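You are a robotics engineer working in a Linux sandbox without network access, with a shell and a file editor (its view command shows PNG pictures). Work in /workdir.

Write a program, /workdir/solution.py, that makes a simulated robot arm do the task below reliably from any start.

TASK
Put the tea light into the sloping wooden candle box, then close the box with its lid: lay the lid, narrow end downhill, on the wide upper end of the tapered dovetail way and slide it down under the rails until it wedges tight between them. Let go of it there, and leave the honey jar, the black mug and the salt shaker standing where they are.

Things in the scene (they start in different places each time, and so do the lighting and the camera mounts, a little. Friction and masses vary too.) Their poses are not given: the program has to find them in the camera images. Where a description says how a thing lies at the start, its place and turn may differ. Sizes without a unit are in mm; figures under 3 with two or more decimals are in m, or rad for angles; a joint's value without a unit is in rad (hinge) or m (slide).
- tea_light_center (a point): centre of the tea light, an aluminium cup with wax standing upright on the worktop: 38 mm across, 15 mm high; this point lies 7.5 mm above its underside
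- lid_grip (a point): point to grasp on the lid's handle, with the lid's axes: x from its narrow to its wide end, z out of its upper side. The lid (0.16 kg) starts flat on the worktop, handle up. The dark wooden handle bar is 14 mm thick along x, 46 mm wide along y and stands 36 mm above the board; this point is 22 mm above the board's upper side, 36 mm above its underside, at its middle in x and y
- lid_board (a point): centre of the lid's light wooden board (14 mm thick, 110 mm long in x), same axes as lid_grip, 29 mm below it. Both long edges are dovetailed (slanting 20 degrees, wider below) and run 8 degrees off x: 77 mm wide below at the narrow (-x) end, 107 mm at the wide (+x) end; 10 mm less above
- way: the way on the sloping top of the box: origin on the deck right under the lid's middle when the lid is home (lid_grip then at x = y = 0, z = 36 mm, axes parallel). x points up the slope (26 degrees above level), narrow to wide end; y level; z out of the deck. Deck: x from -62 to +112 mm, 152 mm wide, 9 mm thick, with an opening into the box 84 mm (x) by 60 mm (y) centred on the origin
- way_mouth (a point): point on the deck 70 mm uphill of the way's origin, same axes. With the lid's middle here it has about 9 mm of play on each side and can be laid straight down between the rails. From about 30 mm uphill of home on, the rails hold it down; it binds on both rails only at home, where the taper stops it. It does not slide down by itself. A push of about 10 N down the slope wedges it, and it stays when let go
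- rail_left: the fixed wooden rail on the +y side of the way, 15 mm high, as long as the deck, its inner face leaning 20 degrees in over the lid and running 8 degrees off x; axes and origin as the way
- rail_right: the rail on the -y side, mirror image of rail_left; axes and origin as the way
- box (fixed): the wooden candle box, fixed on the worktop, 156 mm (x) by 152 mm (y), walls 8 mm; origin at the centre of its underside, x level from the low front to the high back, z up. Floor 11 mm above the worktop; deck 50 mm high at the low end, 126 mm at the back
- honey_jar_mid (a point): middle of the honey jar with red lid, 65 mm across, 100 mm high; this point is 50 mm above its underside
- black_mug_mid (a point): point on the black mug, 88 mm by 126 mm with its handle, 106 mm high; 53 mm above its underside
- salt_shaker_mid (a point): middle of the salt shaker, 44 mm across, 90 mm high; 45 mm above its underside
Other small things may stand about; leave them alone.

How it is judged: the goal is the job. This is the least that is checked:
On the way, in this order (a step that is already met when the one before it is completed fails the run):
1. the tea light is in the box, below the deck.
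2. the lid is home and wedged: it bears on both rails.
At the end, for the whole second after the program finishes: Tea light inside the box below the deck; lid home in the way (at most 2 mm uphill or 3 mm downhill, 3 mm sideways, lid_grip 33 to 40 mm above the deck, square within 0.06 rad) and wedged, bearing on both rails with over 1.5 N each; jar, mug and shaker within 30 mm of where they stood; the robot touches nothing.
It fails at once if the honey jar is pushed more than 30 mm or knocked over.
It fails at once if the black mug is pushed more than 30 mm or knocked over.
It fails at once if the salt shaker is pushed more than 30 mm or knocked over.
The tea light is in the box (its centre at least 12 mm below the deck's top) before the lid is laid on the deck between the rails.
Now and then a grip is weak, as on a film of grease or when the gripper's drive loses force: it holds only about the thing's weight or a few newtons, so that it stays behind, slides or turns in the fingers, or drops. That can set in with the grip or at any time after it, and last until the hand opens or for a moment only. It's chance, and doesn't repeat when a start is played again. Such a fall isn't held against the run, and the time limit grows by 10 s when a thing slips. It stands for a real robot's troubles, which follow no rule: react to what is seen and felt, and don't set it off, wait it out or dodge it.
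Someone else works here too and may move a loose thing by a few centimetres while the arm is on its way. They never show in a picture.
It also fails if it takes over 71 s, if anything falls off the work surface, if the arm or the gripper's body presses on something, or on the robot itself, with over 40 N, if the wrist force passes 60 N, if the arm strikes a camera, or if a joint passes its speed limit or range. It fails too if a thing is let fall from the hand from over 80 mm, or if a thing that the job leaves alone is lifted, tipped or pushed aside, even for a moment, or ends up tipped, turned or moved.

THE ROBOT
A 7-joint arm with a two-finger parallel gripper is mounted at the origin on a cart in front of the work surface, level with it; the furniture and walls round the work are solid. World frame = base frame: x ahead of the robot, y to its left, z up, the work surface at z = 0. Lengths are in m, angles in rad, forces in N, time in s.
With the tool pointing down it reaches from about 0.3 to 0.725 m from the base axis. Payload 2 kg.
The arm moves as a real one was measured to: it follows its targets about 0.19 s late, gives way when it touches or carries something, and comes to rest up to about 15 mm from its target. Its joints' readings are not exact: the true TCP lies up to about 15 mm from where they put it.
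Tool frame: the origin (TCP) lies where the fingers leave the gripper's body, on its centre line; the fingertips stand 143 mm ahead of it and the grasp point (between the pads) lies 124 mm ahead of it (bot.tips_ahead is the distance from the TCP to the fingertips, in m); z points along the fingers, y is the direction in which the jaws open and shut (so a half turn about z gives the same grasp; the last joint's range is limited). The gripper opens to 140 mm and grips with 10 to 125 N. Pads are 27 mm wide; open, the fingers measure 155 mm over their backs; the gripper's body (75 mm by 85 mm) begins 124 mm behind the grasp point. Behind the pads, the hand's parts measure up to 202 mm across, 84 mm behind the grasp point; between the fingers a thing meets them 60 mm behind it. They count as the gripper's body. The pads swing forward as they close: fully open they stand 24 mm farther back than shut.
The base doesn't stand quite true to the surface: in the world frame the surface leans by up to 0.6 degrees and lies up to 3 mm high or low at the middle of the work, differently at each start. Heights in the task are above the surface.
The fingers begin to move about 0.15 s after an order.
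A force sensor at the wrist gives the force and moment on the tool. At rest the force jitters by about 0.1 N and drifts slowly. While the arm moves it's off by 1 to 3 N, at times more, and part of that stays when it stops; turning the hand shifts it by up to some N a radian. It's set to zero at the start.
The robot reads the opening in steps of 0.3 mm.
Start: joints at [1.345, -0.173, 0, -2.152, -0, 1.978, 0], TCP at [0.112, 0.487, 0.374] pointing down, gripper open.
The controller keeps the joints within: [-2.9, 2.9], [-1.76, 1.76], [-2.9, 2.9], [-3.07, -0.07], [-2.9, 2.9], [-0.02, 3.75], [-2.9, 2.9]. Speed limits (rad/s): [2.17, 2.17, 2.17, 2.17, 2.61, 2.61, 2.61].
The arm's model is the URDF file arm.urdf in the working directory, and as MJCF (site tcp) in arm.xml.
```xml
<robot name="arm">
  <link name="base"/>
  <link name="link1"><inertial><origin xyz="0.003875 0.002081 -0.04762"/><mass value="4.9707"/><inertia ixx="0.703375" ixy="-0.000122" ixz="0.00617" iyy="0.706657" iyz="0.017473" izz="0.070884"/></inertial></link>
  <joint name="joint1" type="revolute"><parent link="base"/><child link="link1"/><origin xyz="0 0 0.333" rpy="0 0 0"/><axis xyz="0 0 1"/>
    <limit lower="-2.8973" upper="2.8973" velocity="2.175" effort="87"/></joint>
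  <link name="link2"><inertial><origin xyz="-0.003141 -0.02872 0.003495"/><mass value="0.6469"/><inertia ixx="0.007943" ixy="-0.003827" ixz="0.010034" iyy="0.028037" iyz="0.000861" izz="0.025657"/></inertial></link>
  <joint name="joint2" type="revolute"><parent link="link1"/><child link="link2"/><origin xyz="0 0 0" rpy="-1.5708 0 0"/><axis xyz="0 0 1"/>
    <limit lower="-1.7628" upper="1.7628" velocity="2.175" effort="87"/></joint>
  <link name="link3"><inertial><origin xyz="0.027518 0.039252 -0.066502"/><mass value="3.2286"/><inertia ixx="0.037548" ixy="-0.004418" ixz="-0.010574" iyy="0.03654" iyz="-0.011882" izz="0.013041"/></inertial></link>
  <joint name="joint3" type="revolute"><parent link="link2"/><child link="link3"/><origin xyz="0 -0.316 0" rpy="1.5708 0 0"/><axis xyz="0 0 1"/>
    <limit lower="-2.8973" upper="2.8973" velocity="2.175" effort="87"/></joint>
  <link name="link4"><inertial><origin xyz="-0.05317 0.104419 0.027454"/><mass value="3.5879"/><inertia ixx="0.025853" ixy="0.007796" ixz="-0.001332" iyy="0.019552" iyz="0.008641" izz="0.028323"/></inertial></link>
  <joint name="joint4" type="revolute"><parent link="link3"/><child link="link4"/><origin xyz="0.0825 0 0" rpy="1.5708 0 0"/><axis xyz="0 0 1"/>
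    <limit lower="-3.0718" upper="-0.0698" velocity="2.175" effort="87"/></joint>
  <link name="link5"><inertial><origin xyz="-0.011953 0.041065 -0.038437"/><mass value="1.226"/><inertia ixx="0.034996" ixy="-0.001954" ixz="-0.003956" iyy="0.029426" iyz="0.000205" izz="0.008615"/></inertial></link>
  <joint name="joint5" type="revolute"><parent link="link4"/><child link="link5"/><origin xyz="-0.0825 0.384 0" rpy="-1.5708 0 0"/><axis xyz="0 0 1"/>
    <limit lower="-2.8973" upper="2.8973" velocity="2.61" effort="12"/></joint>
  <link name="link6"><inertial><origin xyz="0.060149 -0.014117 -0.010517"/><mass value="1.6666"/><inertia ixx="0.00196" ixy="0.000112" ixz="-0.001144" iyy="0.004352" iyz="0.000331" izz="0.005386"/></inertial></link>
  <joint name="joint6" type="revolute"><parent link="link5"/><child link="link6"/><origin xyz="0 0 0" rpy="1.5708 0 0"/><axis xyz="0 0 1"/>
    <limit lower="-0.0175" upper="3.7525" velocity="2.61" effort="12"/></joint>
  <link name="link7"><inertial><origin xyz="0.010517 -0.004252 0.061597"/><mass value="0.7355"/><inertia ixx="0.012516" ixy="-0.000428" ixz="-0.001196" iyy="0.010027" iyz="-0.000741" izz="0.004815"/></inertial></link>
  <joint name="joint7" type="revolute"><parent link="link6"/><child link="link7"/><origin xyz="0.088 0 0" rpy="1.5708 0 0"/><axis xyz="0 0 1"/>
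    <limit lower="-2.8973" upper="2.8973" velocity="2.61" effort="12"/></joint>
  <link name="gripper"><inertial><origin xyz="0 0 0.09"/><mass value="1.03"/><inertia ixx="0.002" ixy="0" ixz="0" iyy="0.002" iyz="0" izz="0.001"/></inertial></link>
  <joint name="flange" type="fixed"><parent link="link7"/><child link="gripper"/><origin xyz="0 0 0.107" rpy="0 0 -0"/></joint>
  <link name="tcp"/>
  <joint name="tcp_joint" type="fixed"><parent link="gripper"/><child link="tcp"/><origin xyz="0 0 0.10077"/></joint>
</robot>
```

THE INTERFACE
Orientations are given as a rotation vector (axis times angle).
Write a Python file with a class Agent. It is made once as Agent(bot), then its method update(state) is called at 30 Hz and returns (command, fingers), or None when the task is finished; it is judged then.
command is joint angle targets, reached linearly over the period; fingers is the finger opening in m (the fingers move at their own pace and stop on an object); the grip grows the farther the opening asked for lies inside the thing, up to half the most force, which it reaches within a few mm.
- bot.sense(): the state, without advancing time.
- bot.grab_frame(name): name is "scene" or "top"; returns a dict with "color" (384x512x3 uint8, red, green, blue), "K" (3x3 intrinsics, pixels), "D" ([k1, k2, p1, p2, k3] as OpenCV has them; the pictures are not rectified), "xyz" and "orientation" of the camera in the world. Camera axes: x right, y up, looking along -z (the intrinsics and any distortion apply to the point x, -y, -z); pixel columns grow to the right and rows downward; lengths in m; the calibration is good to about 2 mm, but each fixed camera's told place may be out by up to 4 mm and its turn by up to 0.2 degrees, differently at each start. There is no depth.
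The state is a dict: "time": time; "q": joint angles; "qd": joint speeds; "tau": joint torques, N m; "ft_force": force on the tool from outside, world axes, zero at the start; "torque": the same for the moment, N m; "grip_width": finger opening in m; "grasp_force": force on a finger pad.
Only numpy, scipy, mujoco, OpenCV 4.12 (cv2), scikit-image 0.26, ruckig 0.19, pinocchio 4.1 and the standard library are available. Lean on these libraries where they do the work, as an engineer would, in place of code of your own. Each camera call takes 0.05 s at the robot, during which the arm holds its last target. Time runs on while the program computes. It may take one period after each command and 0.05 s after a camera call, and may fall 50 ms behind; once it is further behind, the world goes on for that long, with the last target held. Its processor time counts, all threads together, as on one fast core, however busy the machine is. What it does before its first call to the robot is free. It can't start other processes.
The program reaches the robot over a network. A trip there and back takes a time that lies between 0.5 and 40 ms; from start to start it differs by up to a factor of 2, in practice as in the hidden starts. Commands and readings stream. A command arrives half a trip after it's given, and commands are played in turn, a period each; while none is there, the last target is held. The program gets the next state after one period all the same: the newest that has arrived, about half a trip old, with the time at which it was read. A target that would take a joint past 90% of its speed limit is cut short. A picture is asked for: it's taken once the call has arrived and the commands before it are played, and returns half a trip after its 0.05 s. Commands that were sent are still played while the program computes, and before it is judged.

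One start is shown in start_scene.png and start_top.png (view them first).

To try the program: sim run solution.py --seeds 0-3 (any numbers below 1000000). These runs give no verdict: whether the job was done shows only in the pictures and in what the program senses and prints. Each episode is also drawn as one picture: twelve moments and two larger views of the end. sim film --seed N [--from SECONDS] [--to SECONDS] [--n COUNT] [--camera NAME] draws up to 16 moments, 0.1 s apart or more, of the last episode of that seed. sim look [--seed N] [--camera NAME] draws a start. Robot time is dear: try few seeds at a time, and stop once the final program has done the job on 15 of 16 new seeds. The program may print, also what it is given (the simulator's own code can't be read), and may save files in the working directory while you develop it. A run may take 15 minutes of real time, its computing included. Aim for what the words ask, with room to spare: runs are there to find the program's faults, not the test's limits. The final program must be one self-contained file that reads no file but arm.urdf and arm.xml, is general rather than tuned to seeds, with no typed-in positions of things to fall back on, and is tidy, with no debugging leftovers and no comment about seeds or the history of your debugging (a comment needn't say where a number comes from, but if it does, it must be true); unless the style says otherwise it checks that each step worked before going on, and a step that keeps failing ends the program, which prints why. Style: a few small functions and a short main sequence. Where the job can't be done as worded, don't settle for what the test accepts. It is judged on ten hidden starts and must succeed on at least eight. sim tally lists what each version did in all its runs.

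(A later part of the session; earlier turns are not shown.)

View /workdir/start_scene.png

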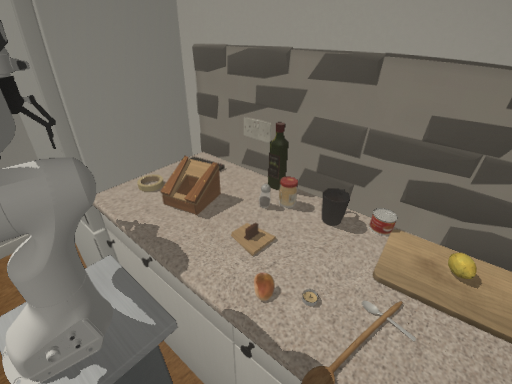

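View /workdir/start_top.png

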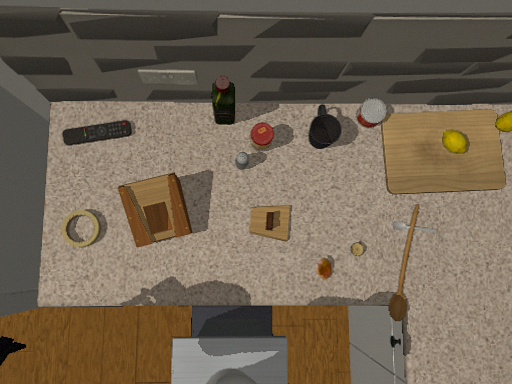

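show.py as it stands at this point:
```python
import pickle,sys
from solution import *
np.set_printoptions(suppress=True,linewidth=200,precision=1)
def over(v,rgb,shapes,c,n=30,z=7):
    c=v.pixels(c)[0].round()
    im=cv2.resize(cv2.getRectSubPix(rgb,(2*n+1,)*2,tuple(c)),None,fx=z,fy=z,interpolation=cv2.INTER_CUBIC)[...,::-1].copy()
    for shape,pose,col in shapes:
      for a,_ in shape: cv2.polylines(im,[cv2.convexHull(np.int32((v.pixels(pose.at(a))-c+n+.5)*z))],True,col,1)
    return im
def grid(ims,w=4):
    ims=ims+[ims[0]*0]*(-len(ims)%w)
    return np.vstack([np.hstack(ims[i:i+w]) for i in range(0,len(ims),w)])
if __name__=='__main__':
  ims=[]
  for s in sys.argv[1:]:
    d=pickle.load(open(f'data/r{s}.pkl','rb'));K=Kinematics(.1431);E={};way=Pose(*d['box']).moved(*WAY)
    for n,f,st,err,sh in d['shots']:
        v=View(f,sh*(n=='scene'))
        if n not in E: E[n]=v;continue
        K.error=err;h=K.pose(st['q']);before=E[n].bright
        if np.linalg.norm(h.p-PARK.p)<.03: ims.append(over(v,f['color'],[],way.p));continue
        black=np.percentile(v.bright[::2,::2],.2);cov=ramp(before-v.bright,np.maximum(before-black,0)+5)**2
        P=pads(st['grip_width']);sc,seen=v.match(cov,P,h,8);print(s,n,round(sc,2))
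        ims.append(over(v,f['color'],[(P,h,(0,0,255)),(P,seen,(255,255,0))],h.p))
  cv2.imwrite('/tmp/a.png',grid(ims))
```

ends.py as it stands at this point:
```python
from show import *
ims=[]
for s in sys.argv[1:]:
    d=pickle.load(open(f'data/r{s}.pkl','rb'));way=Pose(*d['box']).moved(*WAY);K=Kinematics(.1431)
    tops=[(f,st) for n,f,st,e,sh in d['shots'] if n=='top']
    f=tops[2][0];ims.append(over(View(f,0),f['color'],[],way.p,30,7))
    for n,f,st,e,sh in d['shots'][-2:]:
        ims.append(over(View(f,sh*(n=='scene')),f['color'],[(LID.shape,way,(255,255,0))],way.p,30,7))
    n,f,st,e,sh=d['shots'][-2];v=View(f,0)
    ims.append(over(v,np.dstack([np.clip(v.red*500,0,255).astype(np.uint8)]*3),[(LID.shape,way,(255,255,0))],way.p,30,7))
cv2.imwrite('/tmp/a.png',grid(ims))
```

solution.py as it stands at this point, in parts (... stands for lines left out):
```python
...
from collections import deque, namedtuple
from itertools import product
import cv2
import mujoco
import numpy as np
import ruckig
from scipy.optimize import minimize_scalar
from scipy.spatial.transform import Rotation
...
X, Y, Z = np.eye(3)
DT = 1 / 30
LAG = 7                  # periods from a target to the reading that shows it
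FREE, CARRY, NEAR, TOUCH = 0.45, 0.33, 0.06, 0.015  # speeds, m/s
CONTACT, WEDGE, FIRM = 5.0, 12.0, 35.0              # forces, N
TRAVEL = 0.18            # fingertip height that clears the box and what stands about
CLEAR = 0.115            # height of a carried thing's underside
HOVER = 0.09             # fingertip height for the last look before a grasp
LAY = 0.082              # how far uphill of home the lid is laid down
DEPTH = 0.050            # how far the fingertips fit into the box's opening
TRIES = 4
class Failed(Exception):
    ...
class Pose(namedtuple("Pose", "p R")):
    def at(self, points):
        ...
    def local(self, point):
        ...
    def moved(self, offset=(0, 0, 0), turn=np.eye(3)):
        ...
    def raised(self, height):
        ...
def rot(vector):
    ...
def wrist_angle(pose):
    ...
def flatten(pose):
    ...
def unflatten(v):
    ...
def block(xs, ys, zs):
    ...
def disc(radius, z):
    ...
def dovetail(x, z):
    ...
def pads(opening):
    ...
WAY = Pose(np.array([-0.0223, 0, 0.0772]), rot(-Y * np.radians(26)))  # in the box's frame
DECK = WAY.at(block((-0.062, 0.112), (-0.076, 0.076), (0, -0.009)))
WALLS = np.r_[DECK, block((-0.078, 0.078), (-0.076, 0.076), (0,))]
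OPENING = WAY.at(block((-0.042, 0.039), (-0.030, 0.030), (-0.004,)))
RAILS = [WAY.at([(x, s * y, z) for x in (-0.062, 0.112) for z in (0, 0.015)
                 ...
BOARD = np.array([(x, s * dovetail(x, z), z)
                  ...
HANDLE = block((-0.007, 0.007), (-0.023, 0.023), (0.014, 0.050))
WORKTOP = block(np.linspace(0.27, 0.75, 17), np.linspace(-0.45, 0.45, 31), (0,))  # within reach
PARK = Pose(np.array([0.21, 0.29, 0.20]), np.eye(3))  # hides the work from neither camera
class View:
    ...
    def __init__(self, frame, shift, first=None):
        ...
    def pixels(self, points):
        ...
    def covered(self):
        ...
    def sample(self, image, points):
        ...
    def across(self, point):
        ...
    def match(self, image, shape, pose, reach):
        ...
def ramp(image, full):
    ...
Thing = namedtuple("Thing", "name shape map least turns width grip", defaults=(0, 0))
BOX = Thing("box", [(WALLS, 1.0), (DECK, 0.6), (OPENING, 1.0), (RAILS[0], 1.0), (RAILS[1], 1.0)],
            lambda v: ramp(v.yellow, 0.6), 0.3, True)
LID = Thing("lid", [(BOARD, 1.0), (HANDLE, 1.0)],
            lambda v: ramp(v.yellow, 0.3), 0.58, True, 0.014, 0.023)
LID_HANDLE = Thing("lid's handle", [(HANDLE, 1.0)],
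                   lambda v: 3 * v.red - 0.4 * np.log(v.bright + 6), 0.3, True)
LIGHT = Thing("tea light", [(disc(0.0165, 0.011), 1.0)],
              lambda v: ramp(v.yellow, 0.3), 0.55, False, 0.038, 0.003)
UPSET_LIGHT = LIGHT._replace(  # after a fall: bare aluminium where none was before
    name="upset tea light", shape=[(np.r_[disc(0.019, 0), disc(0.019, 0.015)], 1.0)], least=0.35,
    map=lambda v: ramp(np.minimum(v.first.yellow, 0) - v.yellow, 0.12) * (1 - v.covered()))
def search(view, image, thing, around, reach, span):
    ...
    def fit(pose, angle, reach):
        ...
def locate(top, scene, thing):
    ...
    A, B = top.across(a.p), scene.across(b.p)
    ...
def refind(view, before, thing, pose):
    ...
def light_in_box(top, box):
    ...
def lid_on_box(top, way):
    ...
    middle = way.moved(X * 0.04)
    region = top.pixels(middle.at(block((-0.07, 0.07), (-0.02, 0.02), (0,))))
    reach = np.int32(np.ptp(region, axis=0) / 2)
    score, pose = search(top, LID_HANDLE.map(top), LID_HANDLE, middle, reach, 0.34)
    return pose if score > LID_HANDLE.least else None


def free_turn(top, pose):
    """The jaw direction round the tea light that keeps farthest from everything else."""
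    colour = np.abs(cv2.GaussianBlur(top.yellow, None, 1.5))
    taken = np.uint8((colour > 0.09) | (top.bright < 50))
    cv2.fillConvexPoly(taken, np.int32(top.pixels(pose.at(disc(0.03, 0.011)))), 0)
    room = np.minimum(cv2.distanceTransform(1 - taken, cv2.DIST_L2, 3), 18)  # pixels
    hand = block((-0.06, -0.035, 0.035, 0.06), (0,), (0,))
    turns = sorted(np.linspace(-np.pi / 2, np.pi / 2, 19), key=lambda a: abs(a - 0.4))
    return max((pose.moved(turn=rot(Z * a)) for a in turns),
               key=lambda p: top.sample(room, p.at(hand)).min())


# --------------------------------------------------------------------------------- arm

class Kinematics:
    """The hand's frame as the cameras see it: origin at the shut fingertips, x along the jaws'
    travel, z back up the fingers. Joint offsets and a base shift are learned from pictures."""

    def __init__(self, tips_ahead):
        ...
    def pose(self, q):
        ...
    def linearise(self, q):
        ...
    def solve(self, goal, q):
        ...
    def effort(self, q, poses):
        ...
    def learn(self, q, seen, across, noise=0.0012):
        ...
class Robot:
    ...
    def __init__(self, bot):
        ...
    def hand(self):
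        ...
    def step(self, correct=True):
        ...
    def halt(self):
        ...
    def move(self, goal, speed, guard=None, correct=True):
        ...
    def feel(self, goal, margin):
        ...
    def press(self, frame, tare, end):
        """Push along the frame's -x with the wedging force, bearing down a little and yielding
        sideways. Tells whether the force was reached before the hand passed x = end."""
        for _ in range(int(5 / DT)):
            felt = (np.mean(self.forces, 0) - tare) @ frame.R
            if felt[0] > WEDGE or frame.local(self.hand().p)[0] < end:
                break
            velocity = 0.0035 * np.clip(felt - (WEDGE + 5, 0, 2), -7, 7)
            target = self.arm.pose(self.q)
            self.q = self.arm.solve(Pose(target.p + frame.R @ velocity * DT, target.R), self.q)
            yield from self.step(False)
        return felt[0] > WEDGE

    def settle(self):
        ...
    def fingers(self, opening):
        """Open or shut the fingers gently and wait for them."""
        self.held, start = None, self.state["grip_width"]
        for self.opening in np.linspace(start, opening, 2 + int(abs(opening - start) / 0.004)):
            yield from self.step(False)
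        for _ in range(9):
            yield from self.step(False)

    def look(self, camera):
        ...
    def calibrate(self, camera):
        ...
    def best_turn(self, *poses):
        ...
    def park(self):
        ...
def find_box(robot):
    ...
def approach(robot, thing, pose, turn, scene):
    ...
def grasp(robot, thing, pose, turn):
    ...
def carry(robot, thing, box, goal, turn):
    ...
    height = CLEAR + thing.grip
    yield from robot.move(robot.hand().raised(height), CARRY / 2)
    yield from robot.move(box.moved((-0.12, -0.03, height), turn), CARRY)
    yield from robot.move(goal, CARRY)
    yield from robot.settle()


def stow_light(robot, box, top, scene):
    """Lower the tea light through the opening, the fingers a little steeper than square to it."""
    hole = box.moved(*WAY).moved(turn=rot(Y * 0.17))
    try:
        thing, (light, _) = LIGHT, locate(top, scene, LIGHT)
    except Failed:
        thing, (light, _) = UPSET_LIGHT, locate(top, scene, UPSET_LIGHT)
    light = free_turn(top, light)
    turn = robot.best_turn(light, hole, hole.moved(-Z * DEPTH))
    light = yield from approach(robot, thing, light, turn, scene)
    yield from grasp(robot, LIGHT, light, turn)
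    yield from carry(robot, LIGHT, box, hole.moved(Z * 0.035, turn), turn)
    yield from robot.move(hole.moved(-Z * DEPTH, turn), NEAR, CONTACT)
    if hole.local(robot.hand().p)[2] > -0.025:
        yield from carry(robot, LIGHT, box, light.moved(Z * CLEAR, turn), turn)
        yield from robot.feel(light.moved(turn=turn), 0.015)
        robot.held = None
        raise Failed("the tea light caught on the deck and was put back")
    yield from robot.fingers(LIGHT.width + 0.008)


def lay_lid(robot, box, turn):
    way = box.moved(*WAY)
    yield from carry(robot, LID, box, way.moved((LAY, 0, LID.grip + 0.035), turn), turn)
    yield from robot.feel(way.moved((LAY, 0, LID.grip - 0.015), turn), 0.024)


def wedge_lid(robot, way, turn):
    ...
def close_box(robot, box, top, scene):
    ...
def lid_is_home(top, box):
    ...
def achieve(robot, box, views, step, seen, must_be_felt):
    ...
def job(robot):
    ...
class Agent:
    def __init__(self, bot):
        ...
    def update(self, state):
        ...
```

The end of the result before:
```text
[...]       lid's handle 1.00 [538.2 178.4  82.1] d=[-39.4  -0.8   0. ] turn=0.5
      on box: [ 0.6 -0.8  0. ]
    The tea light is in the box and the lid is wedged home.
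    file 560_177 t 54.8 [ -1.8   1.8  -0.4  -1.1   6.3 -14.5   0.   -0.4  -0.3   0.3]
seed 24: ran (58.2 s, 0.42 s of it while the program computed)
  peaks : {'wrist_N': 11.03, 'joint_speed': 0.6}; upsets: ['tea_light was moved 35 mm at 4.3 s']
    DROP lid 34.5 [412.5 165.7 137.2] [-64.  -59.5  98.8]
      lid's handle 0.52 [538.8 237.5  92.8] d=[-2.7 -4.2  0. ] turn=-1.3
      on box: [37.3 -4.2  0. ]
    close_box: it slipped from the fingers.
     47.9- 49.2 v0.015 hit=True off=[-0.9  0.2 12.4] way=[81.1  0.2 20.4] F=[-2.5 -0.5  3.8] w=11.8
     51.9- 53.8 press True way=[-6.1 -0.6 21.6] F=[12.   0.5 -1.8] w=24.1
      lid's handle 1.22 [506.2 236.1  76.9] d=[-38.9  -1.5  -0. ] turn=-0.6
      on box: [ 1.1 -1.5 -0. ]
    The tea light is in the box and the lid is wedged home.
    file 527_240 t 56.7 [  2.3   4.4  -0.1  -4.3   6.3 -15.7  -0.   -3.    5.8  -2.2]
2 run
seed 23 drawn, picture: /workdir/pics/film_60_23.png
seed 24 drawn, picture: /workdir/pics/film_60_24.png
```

```bash
cd /workdir; cat > diff.py <<'E'
from show import *
ims=[]
for s in sys.argv[1:]:
    d=pickle.load(open(f'data/r{s}.pkl','rb'));way=Pose(*d['box']).moved(*WAY)
    tops=[f for n,f,st,e,sh in d['shots'] if n=='top'];a=tops[0]['color'][70:320,60:460];b=tops[-1]['color'][70:320,60:460]
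    df=np.clip(cv2.absdiff(cv2.GaussianBlur(a,None,.7),cv2.GaussianBlur(b,None,.7)).astype(int)*5,0,255).astype(np.uint8)
    f=tops[-2];z=over(View(f,0),f['color'],[],way.p,24,5);z=cv2.resize(z,(250,250))
    im=np.hstack([z,b[...,::-1],df]).copy();cv2.putText(im,s,(5,20),0,.7,(255,255,255),2);ims.append(im)
cv2.imwrite('/tmp/a.png',grid(ims,2))
E
python3 diff.py 14 15 16 21 22 23 24 19; sim film --seed 23 --from 7 --to 14 --n 8
```

View /tmp/a.png

```text
picture: /workdir/pics/part_1_23.png
```

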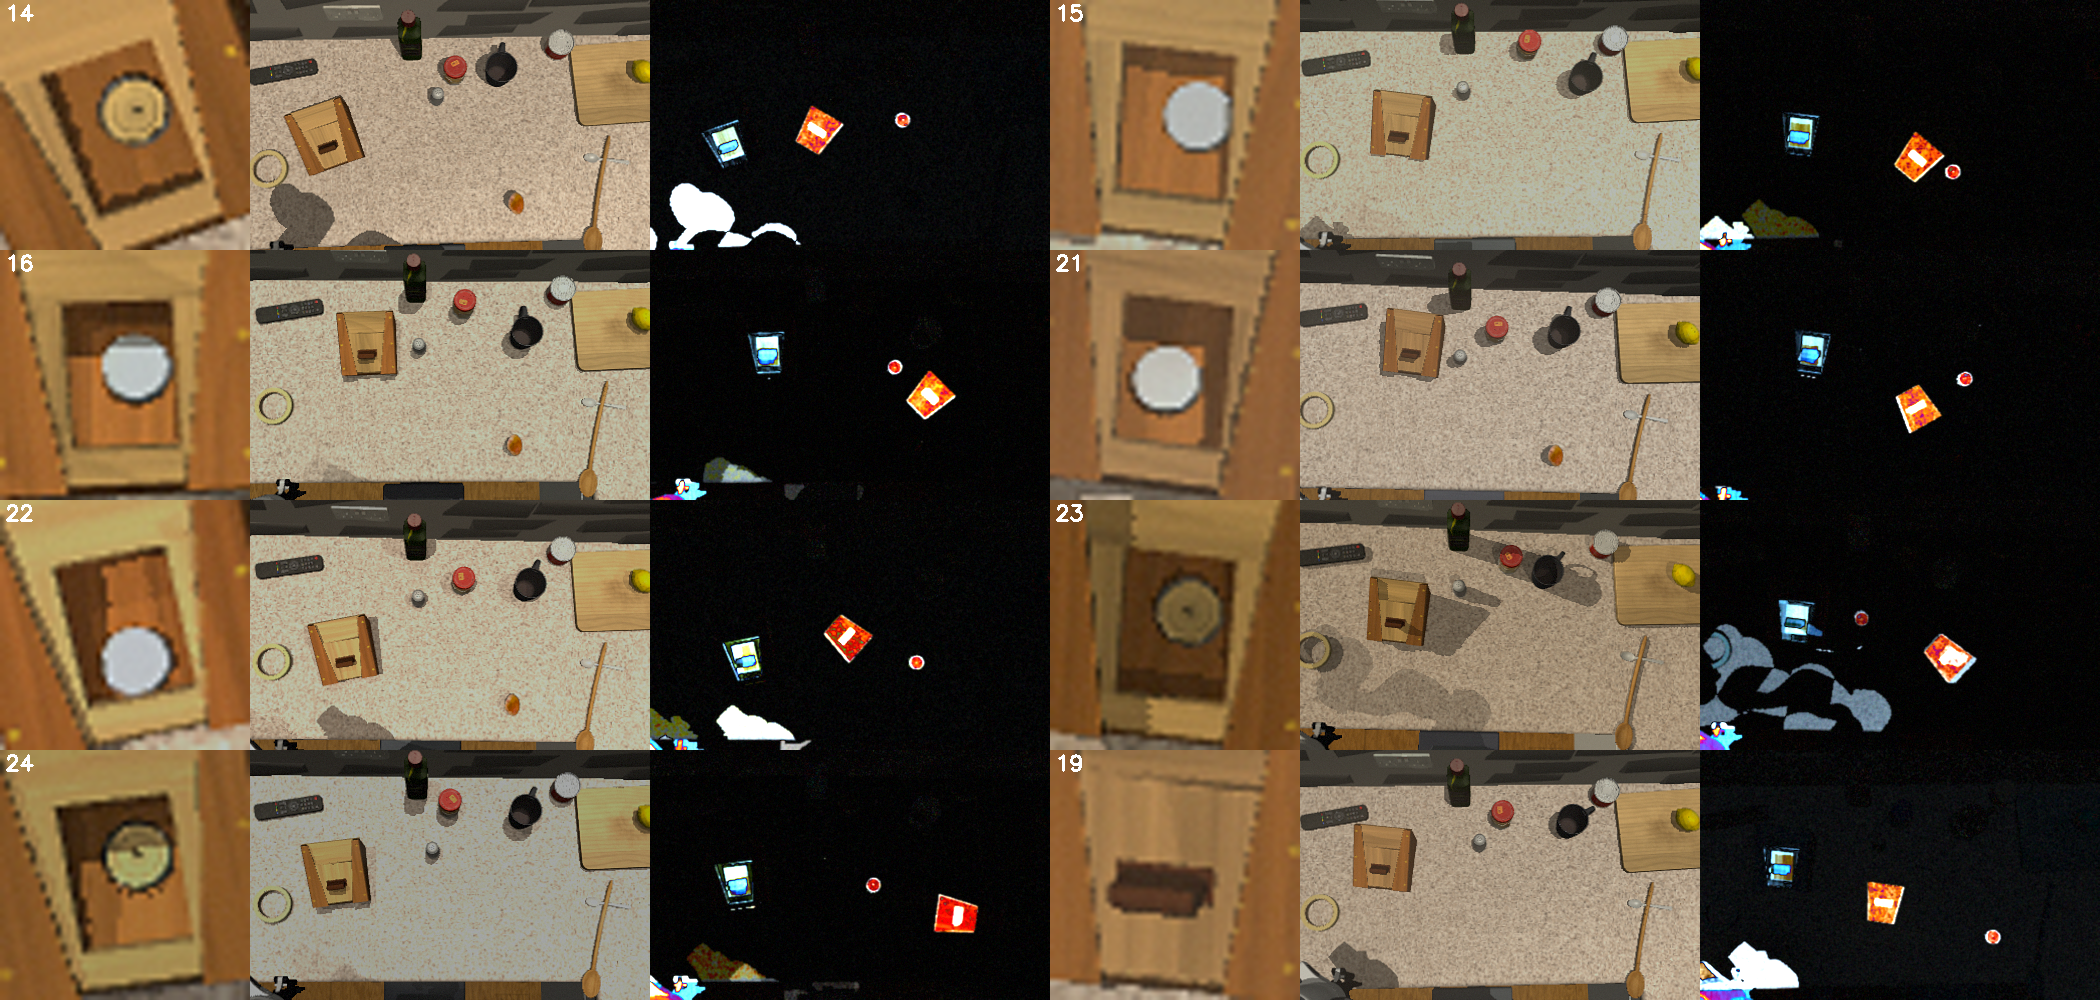

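```bash
cd /workdir; python3 - <<'E'
s=open('solution.py').read()
a=s.index('def free_turn(');b=s.index('# --------------------------------------------------------------------------------- arm')
s=s[:a]+'''def free_turn(top, was, now):
    """The grasp at point now that keeps the fingers farthest from everything in the picture
    but the tea light, which lay at point was."""
    colour = np.abs(cv2.GaussianBlur(top.yellow, None, 1.5))
    taken = np.uint8((colour > 0.09) | (top.bright < 50))
    cv2.fillConvexPoly(taken, np.int32(top.pixels(was + disc(0.03, 0.011))), 0)
    room = np.minimum(cv2.distanceTransform(1 - taken, cv2.DIST_L2, 3), 18)  # pixels
    fingers = block((-0.06, -0.035, 0.035, 0.06), (0,), (0,))
    # Of equally free ones take jaws along the scene camera's sight, where it measures worst.
    yaws = sorted(np.linspace(-np.pi / 2, np.pi / 2, 19), key=lambda a: abs(a - 0.4))
    return max((Pose(now, rot(Z * a)) for a in yaws),
               key=lambda p: top.sample(room, p.at(fingers)).min())


'''+s[b:]
a=s.index('def stow_light(');b=s.index('def lay_lid(')
s=s[:a]+'''def fetch_light(robot, hole, top, scene):
    """Grip the tea light. Gives the grasp's pose and which way round the jaws are."""
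    def aim(now):
        pose = free_turn(top, found.p, now)
        return pose, robot.best_turn(pose, hole, hole.moved(-Z * DEPTH))

    try:
        thing, found = LIGHT, locate(top, scene, LIGHT)[0]
    except Failed:
        thing, found = UPSET_LIGHT, locate(top, scene, UPSET_LIGHT)[0]
    light, turn = aim(found.p)
    light = yield from approach(robot, thing, light, turn, scene)
    if np.linalg.norm(light.p - found.p) > 0.01:
        light, turn = aim(light.p)
        yield from robot.move(light.moved(Z * HOVER, turn), CARRY)
    yield from grasp(robot, thing, light, turn)
    return light, turn


def stow_light(robot, box, top, scene):
    """Lower the tea light through the opening, the fingers a little steeper than square to it."""
    hole = box.moved(*WAY).moved(turn=rot(Y * 0.17))
    light, turn = yield from fetch_light(robot, hole, top, scene)
    yield from carry(robot, LIGHT, box, hole.moved(Z * 0.035, turn), turn)
    yield from robot.move(hole.moved(-Z * DEPTH, turn), NEAR, CONTACT)
    if hole.local(robot.hand().p)[2] > -DEPTH / 2:
        yield from carry(robot, LIGHT, box, light.moved(Z * CLEAR, turn), turn)
        yield from robot.feel(light.moved(turn=turn), 0.015)
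        robot.held = None
        raise Failed("the tea light caught on the deck and was put back")
    yield from robot.fingers(LIGHT.width + 0.008)


'''+s[b:]
s=s.replace('''        for self.opening in np.linspace(start, opening, 2 + int(abs(opening - start) / 0.004)):
            yield from self.step(False)
        for _ in range(9):
            yield from self.step(False)
''','''        steps = np.linspace(start, opening, 2 + int(abs(opening - start) / 0.004))
        for width in np.r_[steps, [opening] * 9]:
            self.opening = width
            yield from self.step(correct=False)
''').replace("yield from self.step(False)","yield from self.step(correct=False)")
open('solution.py','w').write(s)
E
python3 show.py 6 7 8 9 10 11 12 13 14 15 16 17 18 19 20 21 22 23 24 | awk '{print $3,$1,$2}' | sort -n | head -8; cat solution.py
```

```text
0.12 19 top
0.15 12 scene
0.15 8 top
0.16 19 top
0.18 18 top
0.19 11 top
0.19 18 top
0.21 14 scene
"""Put the tea light into the sloping candle box and wedge the dovetailed lid home.

Things are found by matching their rendered shapes in both cameras. The finger pads are found
the same way, which ties the arm's inexact joint readings to what the cameras see. Every
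contact is approached under a force guard, and every step is checked in fresh pictures.
"""
from collections import deque, namedtuple
from itertools import product

import cv2
import mujoco
import numpy as np
import ruckig
from scipy.optimize import minimize_scalar
from scipy.spatial.transform import Rotation

cv2.setNumThreads(1)
X, Y, Z = np.eye(3)
DT = 1 / 30
LAG = 7                  # periods from a target to the reading that shows it
FREE, CARRY, NEAR, TOUCH = 0.45, 0.33, 0.06, 0.015  # speeds, m/s
CONTACT, WEDGE, FIRM = 5.0, 12.0, 35.0              # forces, N
TRAVEL = 0.18            # fingertip height that clears the box and what stands about
CLEAR = 0.115            # height of a carried thing's underside
HOVER = 0.09             # fingertip height for the last look before a grasp
LAY = 0.082              # how far uphill of home the lid is laid down
DEPTH = 0.050            # how far the fingertips fit into the box's opening
TRIES = 4


class Failed(Exception):
    """A step did not work; the text says why."""


# ---------------------------------------------------------------------------- geometry

class Pose(namedtuple("Pose", "p R")):
    def at(self, points):
        """World coordinates of points given in this frame."""
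        return self.p + np.asarray(points) @ self.R.T

    def local(self, point):
        return (point - self.p) @ self.R

    def moved(self, offset=(0, 0, 0), turn=np.eye(3)):
        return Pose(self.at(offset), self.R @ turn)

    def raised(self, height):
        return Pose(np.r_[self.p[:2], max(height, self.p[2])], self.R)


def rot(vector):
    return Rotation.from_rotvec(vector).as_matrix()


def wrist_angle(pose):
    """About where the last joint stands with the hand at this pose."""
    turn = np.arctan2(pose.p[1], pose.p[0]) - np.arctan2(pose.R[1, 0], pose.R[0, 0])
    return (turn + np.pi / 2) % (2 * np.pi) - np.pi


def flatten(pose):
    """A hand pose as (position, lean, yaw), which interpolates within the last joint's range."""
    lean = Rotation.align_vectors([pose.R[:, 2]], [Z])[0]
    upright = Pose(pose.p, lean.as_matrix().T @ pose.R)
    yaw = np.arctan2(pose.p[1], pose.p[0]) - np.pi / 2 - wrist_angle(upright)
    return np.r_[pose.p, lean.as_rotvec(), yaw]


def unflatten(v):
    return Pose(v[:3], rot(v[3:6]) @ rot(Z * v[6]))


def block(xs, ys, zs):
    return np.array(list(product(xs, ys, zs)), float)


def disc(radius, z):
    a = np.linspace(0, 2 * np.pi, 24, endpoint=False)
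    return np.c_[radius * np.cos(a), radius * np.sin(a), np.full_like(a, z)]


def dovetail(x, z):
    """Half width of the lid, and of the way, at x along it and z above the deck."""
    return 0.046 + x * np.tan(np.radians(8)) - z * np.tan(np.radians(20))


def pads(opening):
    """Shape of the finger pads in the hand's frame. They swing back as they open, and their
    outline in a picture ends about 3 mm short of where they touch."""
    back = 0.003 + 0.024 * (opening / 0.14) ** 2.4
    return [(block((s * opening / 2, s * (opening / 2 + 0.0075)), (-0.0135, 0.0135),
                   (back, back + 0.065)), 1.0) for s in (-1, 1)]


# A shape is a list of (corners of a convex part, its shade), painted in that order.
WAY = Pose(np.array([-0.0223, 0, 0.0772]), rot(-Y * np.radians(26)))  # in the box's frame
DECK = WAY.at(block((-0.062, 0.112), (-0.076, 0.076), (0, -0.009)))
WALLS = np.r_[DECK, block((-0.078, 0.078), (-0.076, 0.076), (0,))]
OPENING = WAY.at(block((-0.042, 0.039), (-0.030, 0.030), (-0.004,)))
RAILS = [WAY.at([(x, s * y, z) for x in (-0.062, 0.112) for z in (0, 0.015)
                 for y in (dovetail(x, z), 0.076)]) for s in (-1, 1)]
BOARD = np.array([(x, s * dovetail(x, z), z)
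                  for x in (-0.055, 0.055) for z in (0, 0.014) for s in (-1, 1)])
HANDLE = block((-0.007, 0.007), (-0.023, 0.023), (0.014, 0.050))
WORKTOP = block(np.linspace(0.27, 0.75, 17), np.linspace(-0.45, 0.45, 31), (0,))  # within reach
PARK = Pose(np.array([0.21, 0.29, 0.20]), np.eye(3))  # hides the work from neither camera


# ------------------------------------------------------------------------------ vision

class View:
    """One picture, with colour maps that are blind to shadows and to the light's tint."""

    def __init__(self, frame, shift, first=None):
        self.first = first or self  # this camera's picture from before the job began
        self.eye = frame["xyz"] + shift
        self.R = rot(frame["orientation"]) * (1, -1, -1)
        self.K, self.D = frame["K"], frame["D"]
        r, g, b = cv2.split(frame["color"].astype(np.float32))
        self.bright = np.maximum(np.maximum(r, g), b)
        r, g, b = np.log(r + 6), np.log(g + 6), np.log(b + 6)
        self.yellow, self.red = (m - np.median(self.sample(m, WORKTOP))
                                 for m in ((r + g) / 2 - b, r - g))

    def pixels(self, points):
        local = (np.atleast_2d(points) - self.eye) @ self.R
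        return cv2.projectPoints(local, np.zeros(3), np.zeros(3), self.K, self.D)[0][:, 0]

    def covered(self):
        """Map of what has turned black since the first picture."""
        black = np.percentile(self.bright[::2, ::2], 0.2)
        before = self.first.bright
        return ramp(before - self.bright, np.maximum(before - black, 0) + 5) ** 2

    def sample(self, image, points):
        uv = self.pixels(points).astype(np.float32)[None]
        return cv2.remap(image, uv, None, cv2.INTER_LINEAR, borderMode=cv2.BORDER_REPLICATE)[0]

    def across(self, point):
        """Projector onto the two directions in which this camera can place a point."""
        ray = point - self.eye
        return np.eye(3) - np.outer(ray, ray) / (ray @ ray)

    def match(self, image, shape, pose, reach):
        """Slide a rendering of the shape up to reach pixels over a map of this picture.
        Gives the best score (1 is a perfect fit) and the pose, moved in its own xy plane."""
        zoom, blur = (4, 1.5) if np.max(reach) <= 12 else (1, 3.0)
        parts = [(self.pixels(pose.at(corners)), shade) for corners, shade in shape]
        outline = np.vstack([uv for uv, _ in parts])
        low = np.floor(outline.min(0) - 2 * blur)
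        size = np.ceil(outline.max(0) + 2 * blur - low).astype(int) + 1
        model = np.zeros(size[::-1] * 8, np.float32)
        for uv, shade in parts:
            hull = cv2.convexHull(np.int32(((uv - low + 0.5) * 8 - 0.5) * 16))
            cv2.fillConvexPoly(model, hull, shade, shift=4)
        model = cv2.resize(model, size * zoom, interpolation=cv2.INTER_AREA)
        edges = model - cv2.GaussianBlur(model, None, blur * zoom)
        crop = cv2.getRectSubPix(image, size + 2 * reach, tuple(low + (size - 1) / 2))
        crop = cv2.resize(crop, None, fx=zoom, fy=zoom, interpolation=cv2.INTER_CUBIC)
        scores = cv2.matchTemplate(crop, edges / (edges * model).sum(), cv2.TM_CCORR)
        _, score, _, best = cv2.minMaxLoc(scores)
        pixel = self.pixels(pose.p) + np.array(best) / zoom - reach
        ray = self.R @ np.r_[cv2.undistortPoints(pixel[None], self.K, self.D)[0, 0], 1]
        normal = pose.R[:, 2]
        return score, Pose(self.eye + ray * ((pose.p - self.eye) @ normal) / (ray @ normal), pose.R)


def ramp(image, full):
    return np.clip(image / full, 0, 1)


# map: the colour map it shows in; least: the lowest score that counts as seen; turns: its yaw
# matters; width: between the pads; grip: height of the fingertips above its underside.
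Thing = namedtuple("Thing", "name shape map least turns width grip", defaults=(0, 0))
BOX = Thing("box", [(WALLS, 1.0), (DECK, 0.6), (OPENING, 1.0), (RAILS[0], 1.0), (RAILS[1], 1.0)],
            lambda v: ramp(v.yellow, 0.6), 0.3, True)
LID = Thing("lid", [(BOARD, 1.0), (HANDLE, 1.0)],
            lambda v: ramp(v.yellow, 0.3), 0.58, True, 0.014, 0.023)
LID_HANDLE = Thing("lid's handle", [(HANDLE, 1.0)],
                   lambda v: 3 * v.red - 0.4 * np.log(v.bright + 6), 0.3, True)
LIGHT = Thing("tea light", [(disc(0.0165, 0.011), 1.0)],
              lambda v: ramp(v.yellow, 0.3), 0.55, False, 0.038, 0.003)
UPSET_LIGHT = LIGHT._replace(  # after a fall: bare aluminium where none was before
    name="upset tea light", shape=[(np.r_[disc(0.019, 0), disc(0.019, 0.015)], 1.0)], least=0.35,
    map=lambda v: ramp(np.minimum(v.first.yellow, 0) - v.yellow, 0.12) * (1 - v.covered()))


def search(view, image, thing, around, reach, span):
    """The thing's best fit in a map, within reach pixels and span rad of a pose: (score, pose)."""
    def fit(pose, angle, reach):
        return view.match(image, thing.shape, pose.moved(turn=rot(Z * angle)), reach)

    angles = np.arange(-span, span + 0.01, 0.17) if thing.turns else [0.0]
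    _, pose = max((fit(around, a, reach) for a in angles), key=lambda f: f[0])
    _, pose = fit(pose, 0.0, min(12, np.max(reach)))
    angle = 0.0
    if thing.turns:
        angle = minimize_scalar(lambda a: -fit(pose, a, 2)[0], bounds=(-0.17, 0.17),
                                options={"xatol": 0.004}).x
    return fit(pose, angle, 2)


def locate(top, scene, thing):
    """Find a thing on the worktop from above and triangulate it. Gives its pose, on the top
    camera's ray, and the step to there from the scene camera's ray."""
    reach = np.int32(np.ptp(top.pixels(WORKTOP), axis=0) / 2)
    score, a = search(top, thing.map(top), thing, Pose(WORKTOP.mean(0), np.eye(3)), reach, np.pi)
    side_score, b = scene.match(thing.map(scene), thing.shape, a, 6)
    if score < thing.least or side_score < 0.1:
        raise Failed(f"the {thing.name} is not to be seen on the worktop")
    A, B = top.across(a.p), scene.across(b.p)
    p = np.linalg.solve(A + B, A @ a.p + B @ b.p)
    half_gap = B @ (p - b.p)
    return Pose(p + half_gap, a.R), 2 * half_gap


def refind(view, before, thing, pose):
    """Where a thing is now that lay at the pose in the same camera's earlier picture."""
    others = thing.map(before)
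    usual, _ = before.match(others, thing.shape, pose, 2)
    outline = before.pixels(pose.at(np.vstack([corners for corners, _ in thing.shape])))
    own = cv2.fillConvexPoly(np.zeros_like(others), cv2.convexHull(np.int32(outline.round())), 1)
    others *= 1 - cv2.dilate(own, np.ones((5, 5)))
    score, pose = search(view, ramp(thing.map(view) - others, 1), thing, pose, 28, 0.68)
    if score < 0.5 * usual:
        raise Failed(f"the {thing.name} is no longer where it was")
    return pose


def light_in_box(top, box):
    """Whether a patch of the red-brown floor, seen through the opening, has turned pale."""
    paler = top.first.yellow + top.first.red - top.yellow - top.red
    window = box.moved(*WAY).at(block(np.linspace(-0.03, 0.03, 9), np.linspace(-0.02, 0.02, 7), (0,)))
    return top.sample(cv2.GaussianBlur(paler, None, 2.5), window).max() > 0.2


def lid_on_box(top, way):
    """The lid's pose if its handle shows over the way, else None."""
    middle = way.moved(X * 0.04)
    region = top.pixels(middle.at(block((-0.07, 0.07), (-0.02, 0.02), (0,))))
    reach = np.int32(np.ptp(region, axis=0) / 2)
    score, pose = search(top, LID_HANDLE.map(top), LID_HANDLE, middle, reach, 0.34)
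    return pose if score > LID_HANDLE.least else None


def free_turn(top, was, now):
    """The grasp at point now that keeps the fingers farthest from everything in the picture
    but the tea light, which lay at point was."""
    colour = np.abs(cv2.GaussianBlur(top.yellow, None, 1.5))
    taken = np.uint8((colour > 0.09) | (top.bright < 50))
    cv2.fillConvexPoly(taken, np.int32(top.pixels(was + disc(0.03, 0.011))), 0)
    room = np.minimum(cv2.distanceTransform(1 - taken, cv2.DIST_L2, 3), 18)  # pixels
    fingers = block((-0.06, -0.035, 0.035, 0.06), (0,), (0,))
    # Of equally free ones take jaws along the scene camera's sight, where it measures worst.
    yaws = sorted(np.linspace(-np.pi / 2, np.pi / 2, 19), key=lambda a: abs(a - 0.4))
    return max((Pose(now, rot(Z * a)) for a in yaws),
               key=lambda p: top.sample(room, p.at(fingers)).min())


# --------------------------------------------------------------------------------- arm

class Kinematics:
    """The hand's frame as the cameras see it: origin at the shut fingertips, x along the jaws'
    travel, z back up the fingers. Joint offsets and a base shift are learned from pictures."""

    def __init__(self, tips_ahead):
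        self.model = mujoco.MjModel.from_xml_path("arm.xml")
        self.data = mujoco.MjData(self.model)
        self.tips = Z * tips_ahead, np.array([Y, X, -Z])
        self.error = np.zeros(10)
        self.information = np.diag(np.r_[[0.007] * 7, 0.003, 0.003, 0.004] ** -2)

    def pose(self, q):
        self.data.qpos[:] = q + self.error[:7]
        mujoco.mj_kinematics(self.model, self.data)
        tcp = self.data.site("tcp")
        return Pose(tcp.xpos + self.error[7:], tcp.xmat.reshape(3, 3)).moved(*self.tips)

    def linearise(self, q):
        pose, J = self.pose(q), np.zeros((6, 7))
        mujoco.mj_comPos(self.model, self.data)
        mujoco.mj_jac(self.model, self.data, J[:3], J[3:], pose.p - self.error[7:],
                      self.model.body("gripper").id)
        return pose, J

    def solve(self, goal, q):
        """Joint angles near q for the goal. The elbow swivels only to spare other joints."""
        low, high = (self.model.jnt_range + (0.03, -0.03)).T
        for _ in range(3):
            pose, J = self.linearise(q)
            miss = np.r_[goal.p - pose.p, Rotation.from_matrix(goal.R @ pose.R.T).as_rotvec()]
            ease = np.array([1, 1, 0.25, 1, 0.6, 1, 1]) * np.clip(np.minimum(q - low, high - q) * 3, 0.1, 1)
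            q = np.clip(q + ease * np.linalg.lstsq(J * ease, miss)[0], low, high)
        if np.linalg.norm(miss) > 0.02:
            raise Failed("a pose is out of the arm's reach")
        return q

    def effort(self, q, poses):
        """How far the last joint turns on a trip through the poses; more if it nears its limit."""
        turns = [q[6]]
        try:
            for goal in poses:
                for v in np.linspace(flatten(self.pose(q)), flatten(goal), 16):
                    q = self.solve(unflatten(v), q)
                turns.append(q[6])
        except Failed:
            return np.inf
        return np.abs(np.diff(turns)).sum() + 20 * max(0, np.abs(turns).max() - 2.5)

    def learn(self, q, seen, across, noise=0.0012):
        """Kalman update from one camera's sighting of the fingertips."""
        pose, J = self.linearise(q)
        H = across @ np.c_[J[:3], np.eye(3)] / noise
        self.information += H.T @ H
        self.error += np.linalg.solve(self.information, H.T @ (seen - pose.p) / noise)


class Robot:
    """Motion and sensing. The methods that take time are generators, one step a period."""

    def __init__(self, bot):
        self.bot, self.arm = bot, Kinematics(bot.tips_ahead)
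        self.state = bot.sense()
        self.q = self.state["q"].copy()         # where the joints should be
        self.past, self.due = deque([self.q] * 3, 3), self.q
        self.forces = deque([self.state["ft_force"]], 3)
        self.sag, self.trim = np.zeros(7), np.zeros(7)
        self.opening, self.held = 0.06, None    # held: the finger opening on a gripped thing
        self.scene_shift, self.first = np.zeros(3), {}

    def hand(self):
        return self.arm.pose(self.state["q"])

    def step(self, correct=True):
        """Send one target, with PI feedback against the joints' friction."""
        self.due = self.due + 0.24 * (self.past[0] - self.due)
        if correct:
            miss = np.clip(self.due - self.state["q"], -0.02, 0.02)
            gain = 4.0 / (1 + (self.state["qd"] / 0.2) ** 2)
            self.sag = np.clip(self.sag + gain * DT * miss, -0.06, 0.06)
            self.trim = self.sag + 0.6 * miss
        self.past.append(self.q)
        yield self.q + self.trim, self.opening
        self.forces.append(self.state["ft_force"])
        if self.held and self.state["grip_width"] < self.held - 0.005:
            self.held = None
            raise Failed("it slipped from the fingers")

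    def halt(self):
        self.q = self.due = self.state["q"].copy()
        self.past.extend([self.q] * 3)

    def move(self, goal, speed, guard=None, correct=True):
        """Move the hand straight to the goal. With a guard, stop once the force against the
        motion reaches it; tells whether that happened."""
        start = flatten(self.arm.pose(self.q))
        change = flatten(goal) - start
        length = np.linalg.norm(change * np.r_[1, 1, 1, [0.3] * 4]) + 1e-6
        plan, path = ruckig.InputParameter(1), ruckig.Trajectory(1)
        plan.target_position, plan.max_velocity = [length], [speed]
        plan.max_acceleration, plan.max_jerk = [0.2 + 2 * speed], [6.0]
        ruckig.Ruckig(1).calculate(plan, path)
        tare, against = np.mean(self.forces, 0), -change[:3] / length
        for t in np.arange(DT, path.duration + DT * (LAG if guard else 1), DT):
            share = path.at_time(min(t, path.duration))[0][0] / length
            self.q = self.arm.solve(unflatten(start + share * change), self.q)
            yield from self.step(correct)
            if guard and (np.mean(self.forces, 0) - tare) @ against > guard:
                self.halt()
                return True
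        return False

    def feel(self, goal, margin):
        """Lower the hand onto the goal until it touches, slowly over the last margin."""
        if not (yield from self.move(goal.moved(Z * margin), NEAR, CONTACT)):
            yield from self.move(goal, TOUCH, CONTACT)

    def press(self, frame, tare, end):
        """Push along the frame's -x with the wedging force, bearing down a little and yielding
        sideways. Tells whether the force was reached before the hand passed x = end."""
        for _ in range(int(5 / DT)):
            felt = (np.mean(self.forces, 0) - tare) @ frame.R
            if felt[0] > WEDGE or frame.local(self.hand().p)[0] < end:
                break
            velocity = 0.0035 * np.clip(felt - (WEDGE + 5, 0, 2), -7, 7)
            target = self.arm.pose(self.q)
            self.q = self.arm.solve(Pose(target.p + frame.R @ velocity * DT, target.R), self.q)
            yield from self.step(correct=False)
        return felt[0] > WEDGE

    def settle(self):
        for _ in range(25):
            yield from self.step()
            miss = np.linalg.norm(self.hand().p - self.arm.pose(self.q).p)
            if miss < 0.0015 and np.abs(self.state["qd"]).max() < 0.03:
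                return

    def fingers(self, opening):
        """Open or shut the fingers gently and wait for them."""
        self.held, start = None, self.state["grip_width"]
        steps = np.linspace(start, opening, 2 + int(abs(opening - start) / 0.004))
        for width in np.r_[steps, [opening] * 9]:
            self.opening = width
            yield from self.step(correct=False)

    def look(self, camera):
        shift = self.scene_shift * (camera == "scene")
        view = View(self.bot.grab_frame(camera), shift, self.first.get(camera))
        self.first[camera], self.state = view.first, self.bot.sense()
        return view

    def calibrate(self, camera):
        """Take a picture and learn from where the pads are in it."""
        view = self.look(camera)
        score, seen = view.match(view.covered(), pads(self.state["grip_width"]), self.hand(), 8)
        if score < 0.15:
            raise Failed(f"the fingers are not to be seen by the {camera} camera")
        self.arm.learn(self.state["q"], seen.p, view.across(seen.p))
        return view

    def best_turn(self, *poses):
        """Whichever of the two equal grasps takes the wrist through the poses more easily."""
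        return min((np.eye(3), rot(Z * np.pi)),
                   key=lambda turn: self.arm.effort(self.q, [p.moved(turn=turn) for p in poses]))

    def park(self):
        """Draw the fingers straight back, clear of everything, and leave the cameras' view."""
        hand = self.hand()
        yield from self.move(hand.moved(Z * max(0, TRAVEL - hand.p[2])), CARRY)
        yield from self.move(PARK.moved(turn=self.best_turn(PARK)), FREE)


# --------------------------------------------------------------------------------- job

def find_box(robot):
    """Find the box, bring the two cameras into agreement, and learn the hand's error over
    the way, leaning so that both cameras see both pads."""
    top, scene = robot.look("top"), robot.look("scene")
    box, shift = locate(top, scene, BOX)
    robot.scene_shift = (shift + locate(top, scene, LID)[1]) / 2
    lean = rot(-Y * 0.2) @ rot(-Z * np.pi / 2)
    yield from robot.move(box.moved(*WAY).moved((0.09, 0, 0.08), lean), FREE)
    yield from robot.settle()
    robot.calibrate("scene")
    robot.calibrate("top")
    return box, top, scene


def approach(robot, thing, pose, turn, scene):
    """Hover over a thing on the worktop, following it if it was moved. Gives its pose."""
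    robot.opening, latest = thing.width + 0.028, pose
    yield from robot.move(pose.moved(turn=turn).raised(TRAVEL), FREE)
    for _ in range(TRIES):
        yield from robot.move(latest.moved(Z * HOVER, turn), CARRY)
        yield from robot.settle()
        latest = refind(robot.calibrate("scene"), scene, thing, pose)
        if np.linalg.norm(latest.local(robot.hand().p)[:2]) < 0.015:
            return latest
    raise Failed(f"the {thing.name} keeps moving")


def grasp(robot, thing, pose, turn):
    """Come down round the thing and grip it, again if the grip feels weak."""
    yield from robot.move(pose.moved(Z * (thing.grip + 0.045), turn), CARRY)
    yield from robot.feel(pose.moved(Z * thing.grip, turn), 0.006)
    yield from robot.settle()
    if pose.local(robot.hand().p)[2] > thing.grip + 0.007:
        raise Failed(f"the fingers met something on the way down to the {thing.name}")
    for _ in range(TRIES):
        yield from robot.fingers(0.0)
        if not 0.008 < robot.state["grip_width"] < thing.width + 0.006:
            raise Failed(f"the fingers missed the {thing.name}")
        if robot.state["grasp_force"] > FIRM:
            robot.held = robot.state["grip_width"]
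            return
        yield from robot.fingers(thing.width + 0.028)
    raise Failed(f"the grip on the {thing.name} stays weak")


def carry(robot, thing, box, goal, turn):
    """Take the gripped thing to the goal by way of the box's low front."""
    height = CLEAR + thing.grip
    yield from robot.move(robot.hand().raised(height), CARRY / 2)
    yield from robot.move(box.moved((-0.12, -0.03, height), turn), CARRY)
    yield from robot.move(goal, CARRY)
    yield from robot.settle()


def fetch_light(robot, hole, top, scene):
    """Grip the tea light. Gives the grasp's pose and which way round the jaws are."""
    def aim(now):
        pose = free_turn(top, found.p, now)
        return pose, robot.best_turn(pose, hole, hole.moved(-Z * DEPTH))

    try:
        thing, found = LIGHT, locate(top, scene, LIGHT)[0]
    except Failed:
        thing, found = UPSET_LIGHT, locate(top, scene, UPSET_LIGHT)[0]
    light, turn = aim(found.p)
    light = yield from approach(robot, thing, light, turn, scene)
    if np.linalg.norm(light.p - found.p) > 0.01:
        light, turn = aim(light.p)
        yield from robot.move(light.moved(Z * HOVER, turn), CARRY)
    yield from grasp(robot, thing, light, turn)
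    return light, turn


def stow_light(robot, box, top, scene):
    """Lower the tea light through the opening, the fingers a little steeper than square to it."""
    hole = box.moved(*WAY).moved(turn=rot(Y * 0.17))
    light, turn = yield from fetch_light(robot, hole, top, scene)
    yield from carry(robot, LIGHT, box, hole.moved(Z * 0.035, turn), turn)
    yield from robot.move(hole.moved(-Z * DEPTH, turn), NEAR, CONTACT)
    if hole.local(robot.hand().p)[2] > -DEPTH / 2:
        yield from carry(robot, LIGHT, box, light.moved(Z * CLEAR, turn), turn)
        yield from robot.feel(light.moved(turn=turn), 0.015)
        robot.held = None
        raise Failed("the tea light caught on the deck and was put back")
    yield from robot.fingers(LIGHT.width + 0.008)


def lay_lid(robot, box, turn):
    way = box.moved(*WAY)
    yield from carry(robot, LID, box, way.moved((LAY, 0, LID.grip + 0.035), turn), turn)
    yield from robot.feel(way.moved((LAY, 0, LID.grip - 0.015), turn), 0.024)


def wedge_lid(robot, way, turn):
    """Slide the lid home with the fingers loose round its handle, so that the rails square it."""
    yield from robot.fingers(LID.width + 0.010)
    start = way.moved((way.local(robot.hand().p)[0], 0, LID.grip), turn)
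    if (yield from robot.move(start, NEAR / 2, CONTACT)):
        raise Failed("the lid is not down between the rails")
    tare = np.mean(robot.forces, 0)
    yield from robot.move(way.moved((0.002, 0, LID.grip), turn), NEAR, CONTACT)
    wedged = yield from robot.press(way, tare, -0.016)
    robot.halt()
    yield from robot.move(robot.hand().moved(turn @ X * 0.006), NEAR, correct=False)
    if not wedged:
        raise Failed("the lid did not wedge")
    yield from robot.fingers(LID.width + 0.024)


def close_box(robot, box, top, scene):
    """Fetch the lid from the worktop, or from the box if an earlier try left it there."""
    way = box.moved(*WAY)
    try:
        lid = locate(top, scene, LID)[0]
    except Failed:
        lid = lid_on_box(top, way)
        if lid is None:
            raise
        turn = robot.best_turn(lid, way)
        robot.opening = LID.width + 0.028
        yield from robot.move(lid.moved(Z * 0.11, turn), FREE)
        yield from grasp(robot, LID, lid, turn)
        under_rails = yield from robot.move(robot.hand().moved(Z * 0.035), NEAR / 2, 8.0)
    else:
        turn = robot.best_turn(lid, way.moved(X * LAY), way)
        lid = yield from approach(robot, LID, lid, turn, scene)
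        yield from grasp(robot, LID, lid, turn)
        under_rails = False
    if not under_rails:
        yield from lay_lid(robot, box, turn)
    yield from wedge_lid(robot, way, turn)


def lid_is_home(top, box):
    way = box.moved(*WAY)
    lid = lid_on_box(top, way)
    return lid is not None and np.abs(way.local(lid.p)).max() < 0.005


def achieve(robot, box, views, step, seen, must_be_felt):
    """Try a step until fresh pictures show its result. Gives those pictures."""
    for _ in range(TRIES):
        trouble = None
        try:
            yield from step(robot, box, *views)
        except Failed as reason:
            if robot.held:
                raise
            trouble = reason
            yield from robot.fingers(max(robot.opening, robot.state["grip_width"] + 0.012))
        yield from robot.park()
        views = robot.look("top"), robot.look("scene")
        if seen(views[0], box) and not (trouble and must_be_felt):
            return views
        print(f"{step.__name__}: {trouble or 'the result is not to be seen'}.")
    raise Failed(f"{step.__name__} failed {TRIES} times")


def job(robot):
    box, *views = yield from find_box(robot)
    views = yield from achieve(robot, box, views, stow_light, light_in_box, must_be_felt=False)
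    yield from achieve(robot, box, views, close_box, lid_is_home, must_be_felt=True)
    print("The tea light is in the box and the lid is wedged home.")


class Agent:
    def __init__(self, bot):
        self.robot = Robot(bot)
        self.job = job(self.robot)

    def update(self, state):
        self.robot.state = state
        try:
            return next(self.job, None)
        except Failed as reason:
            print(f"Giving up: {reason}.")
            return None
```

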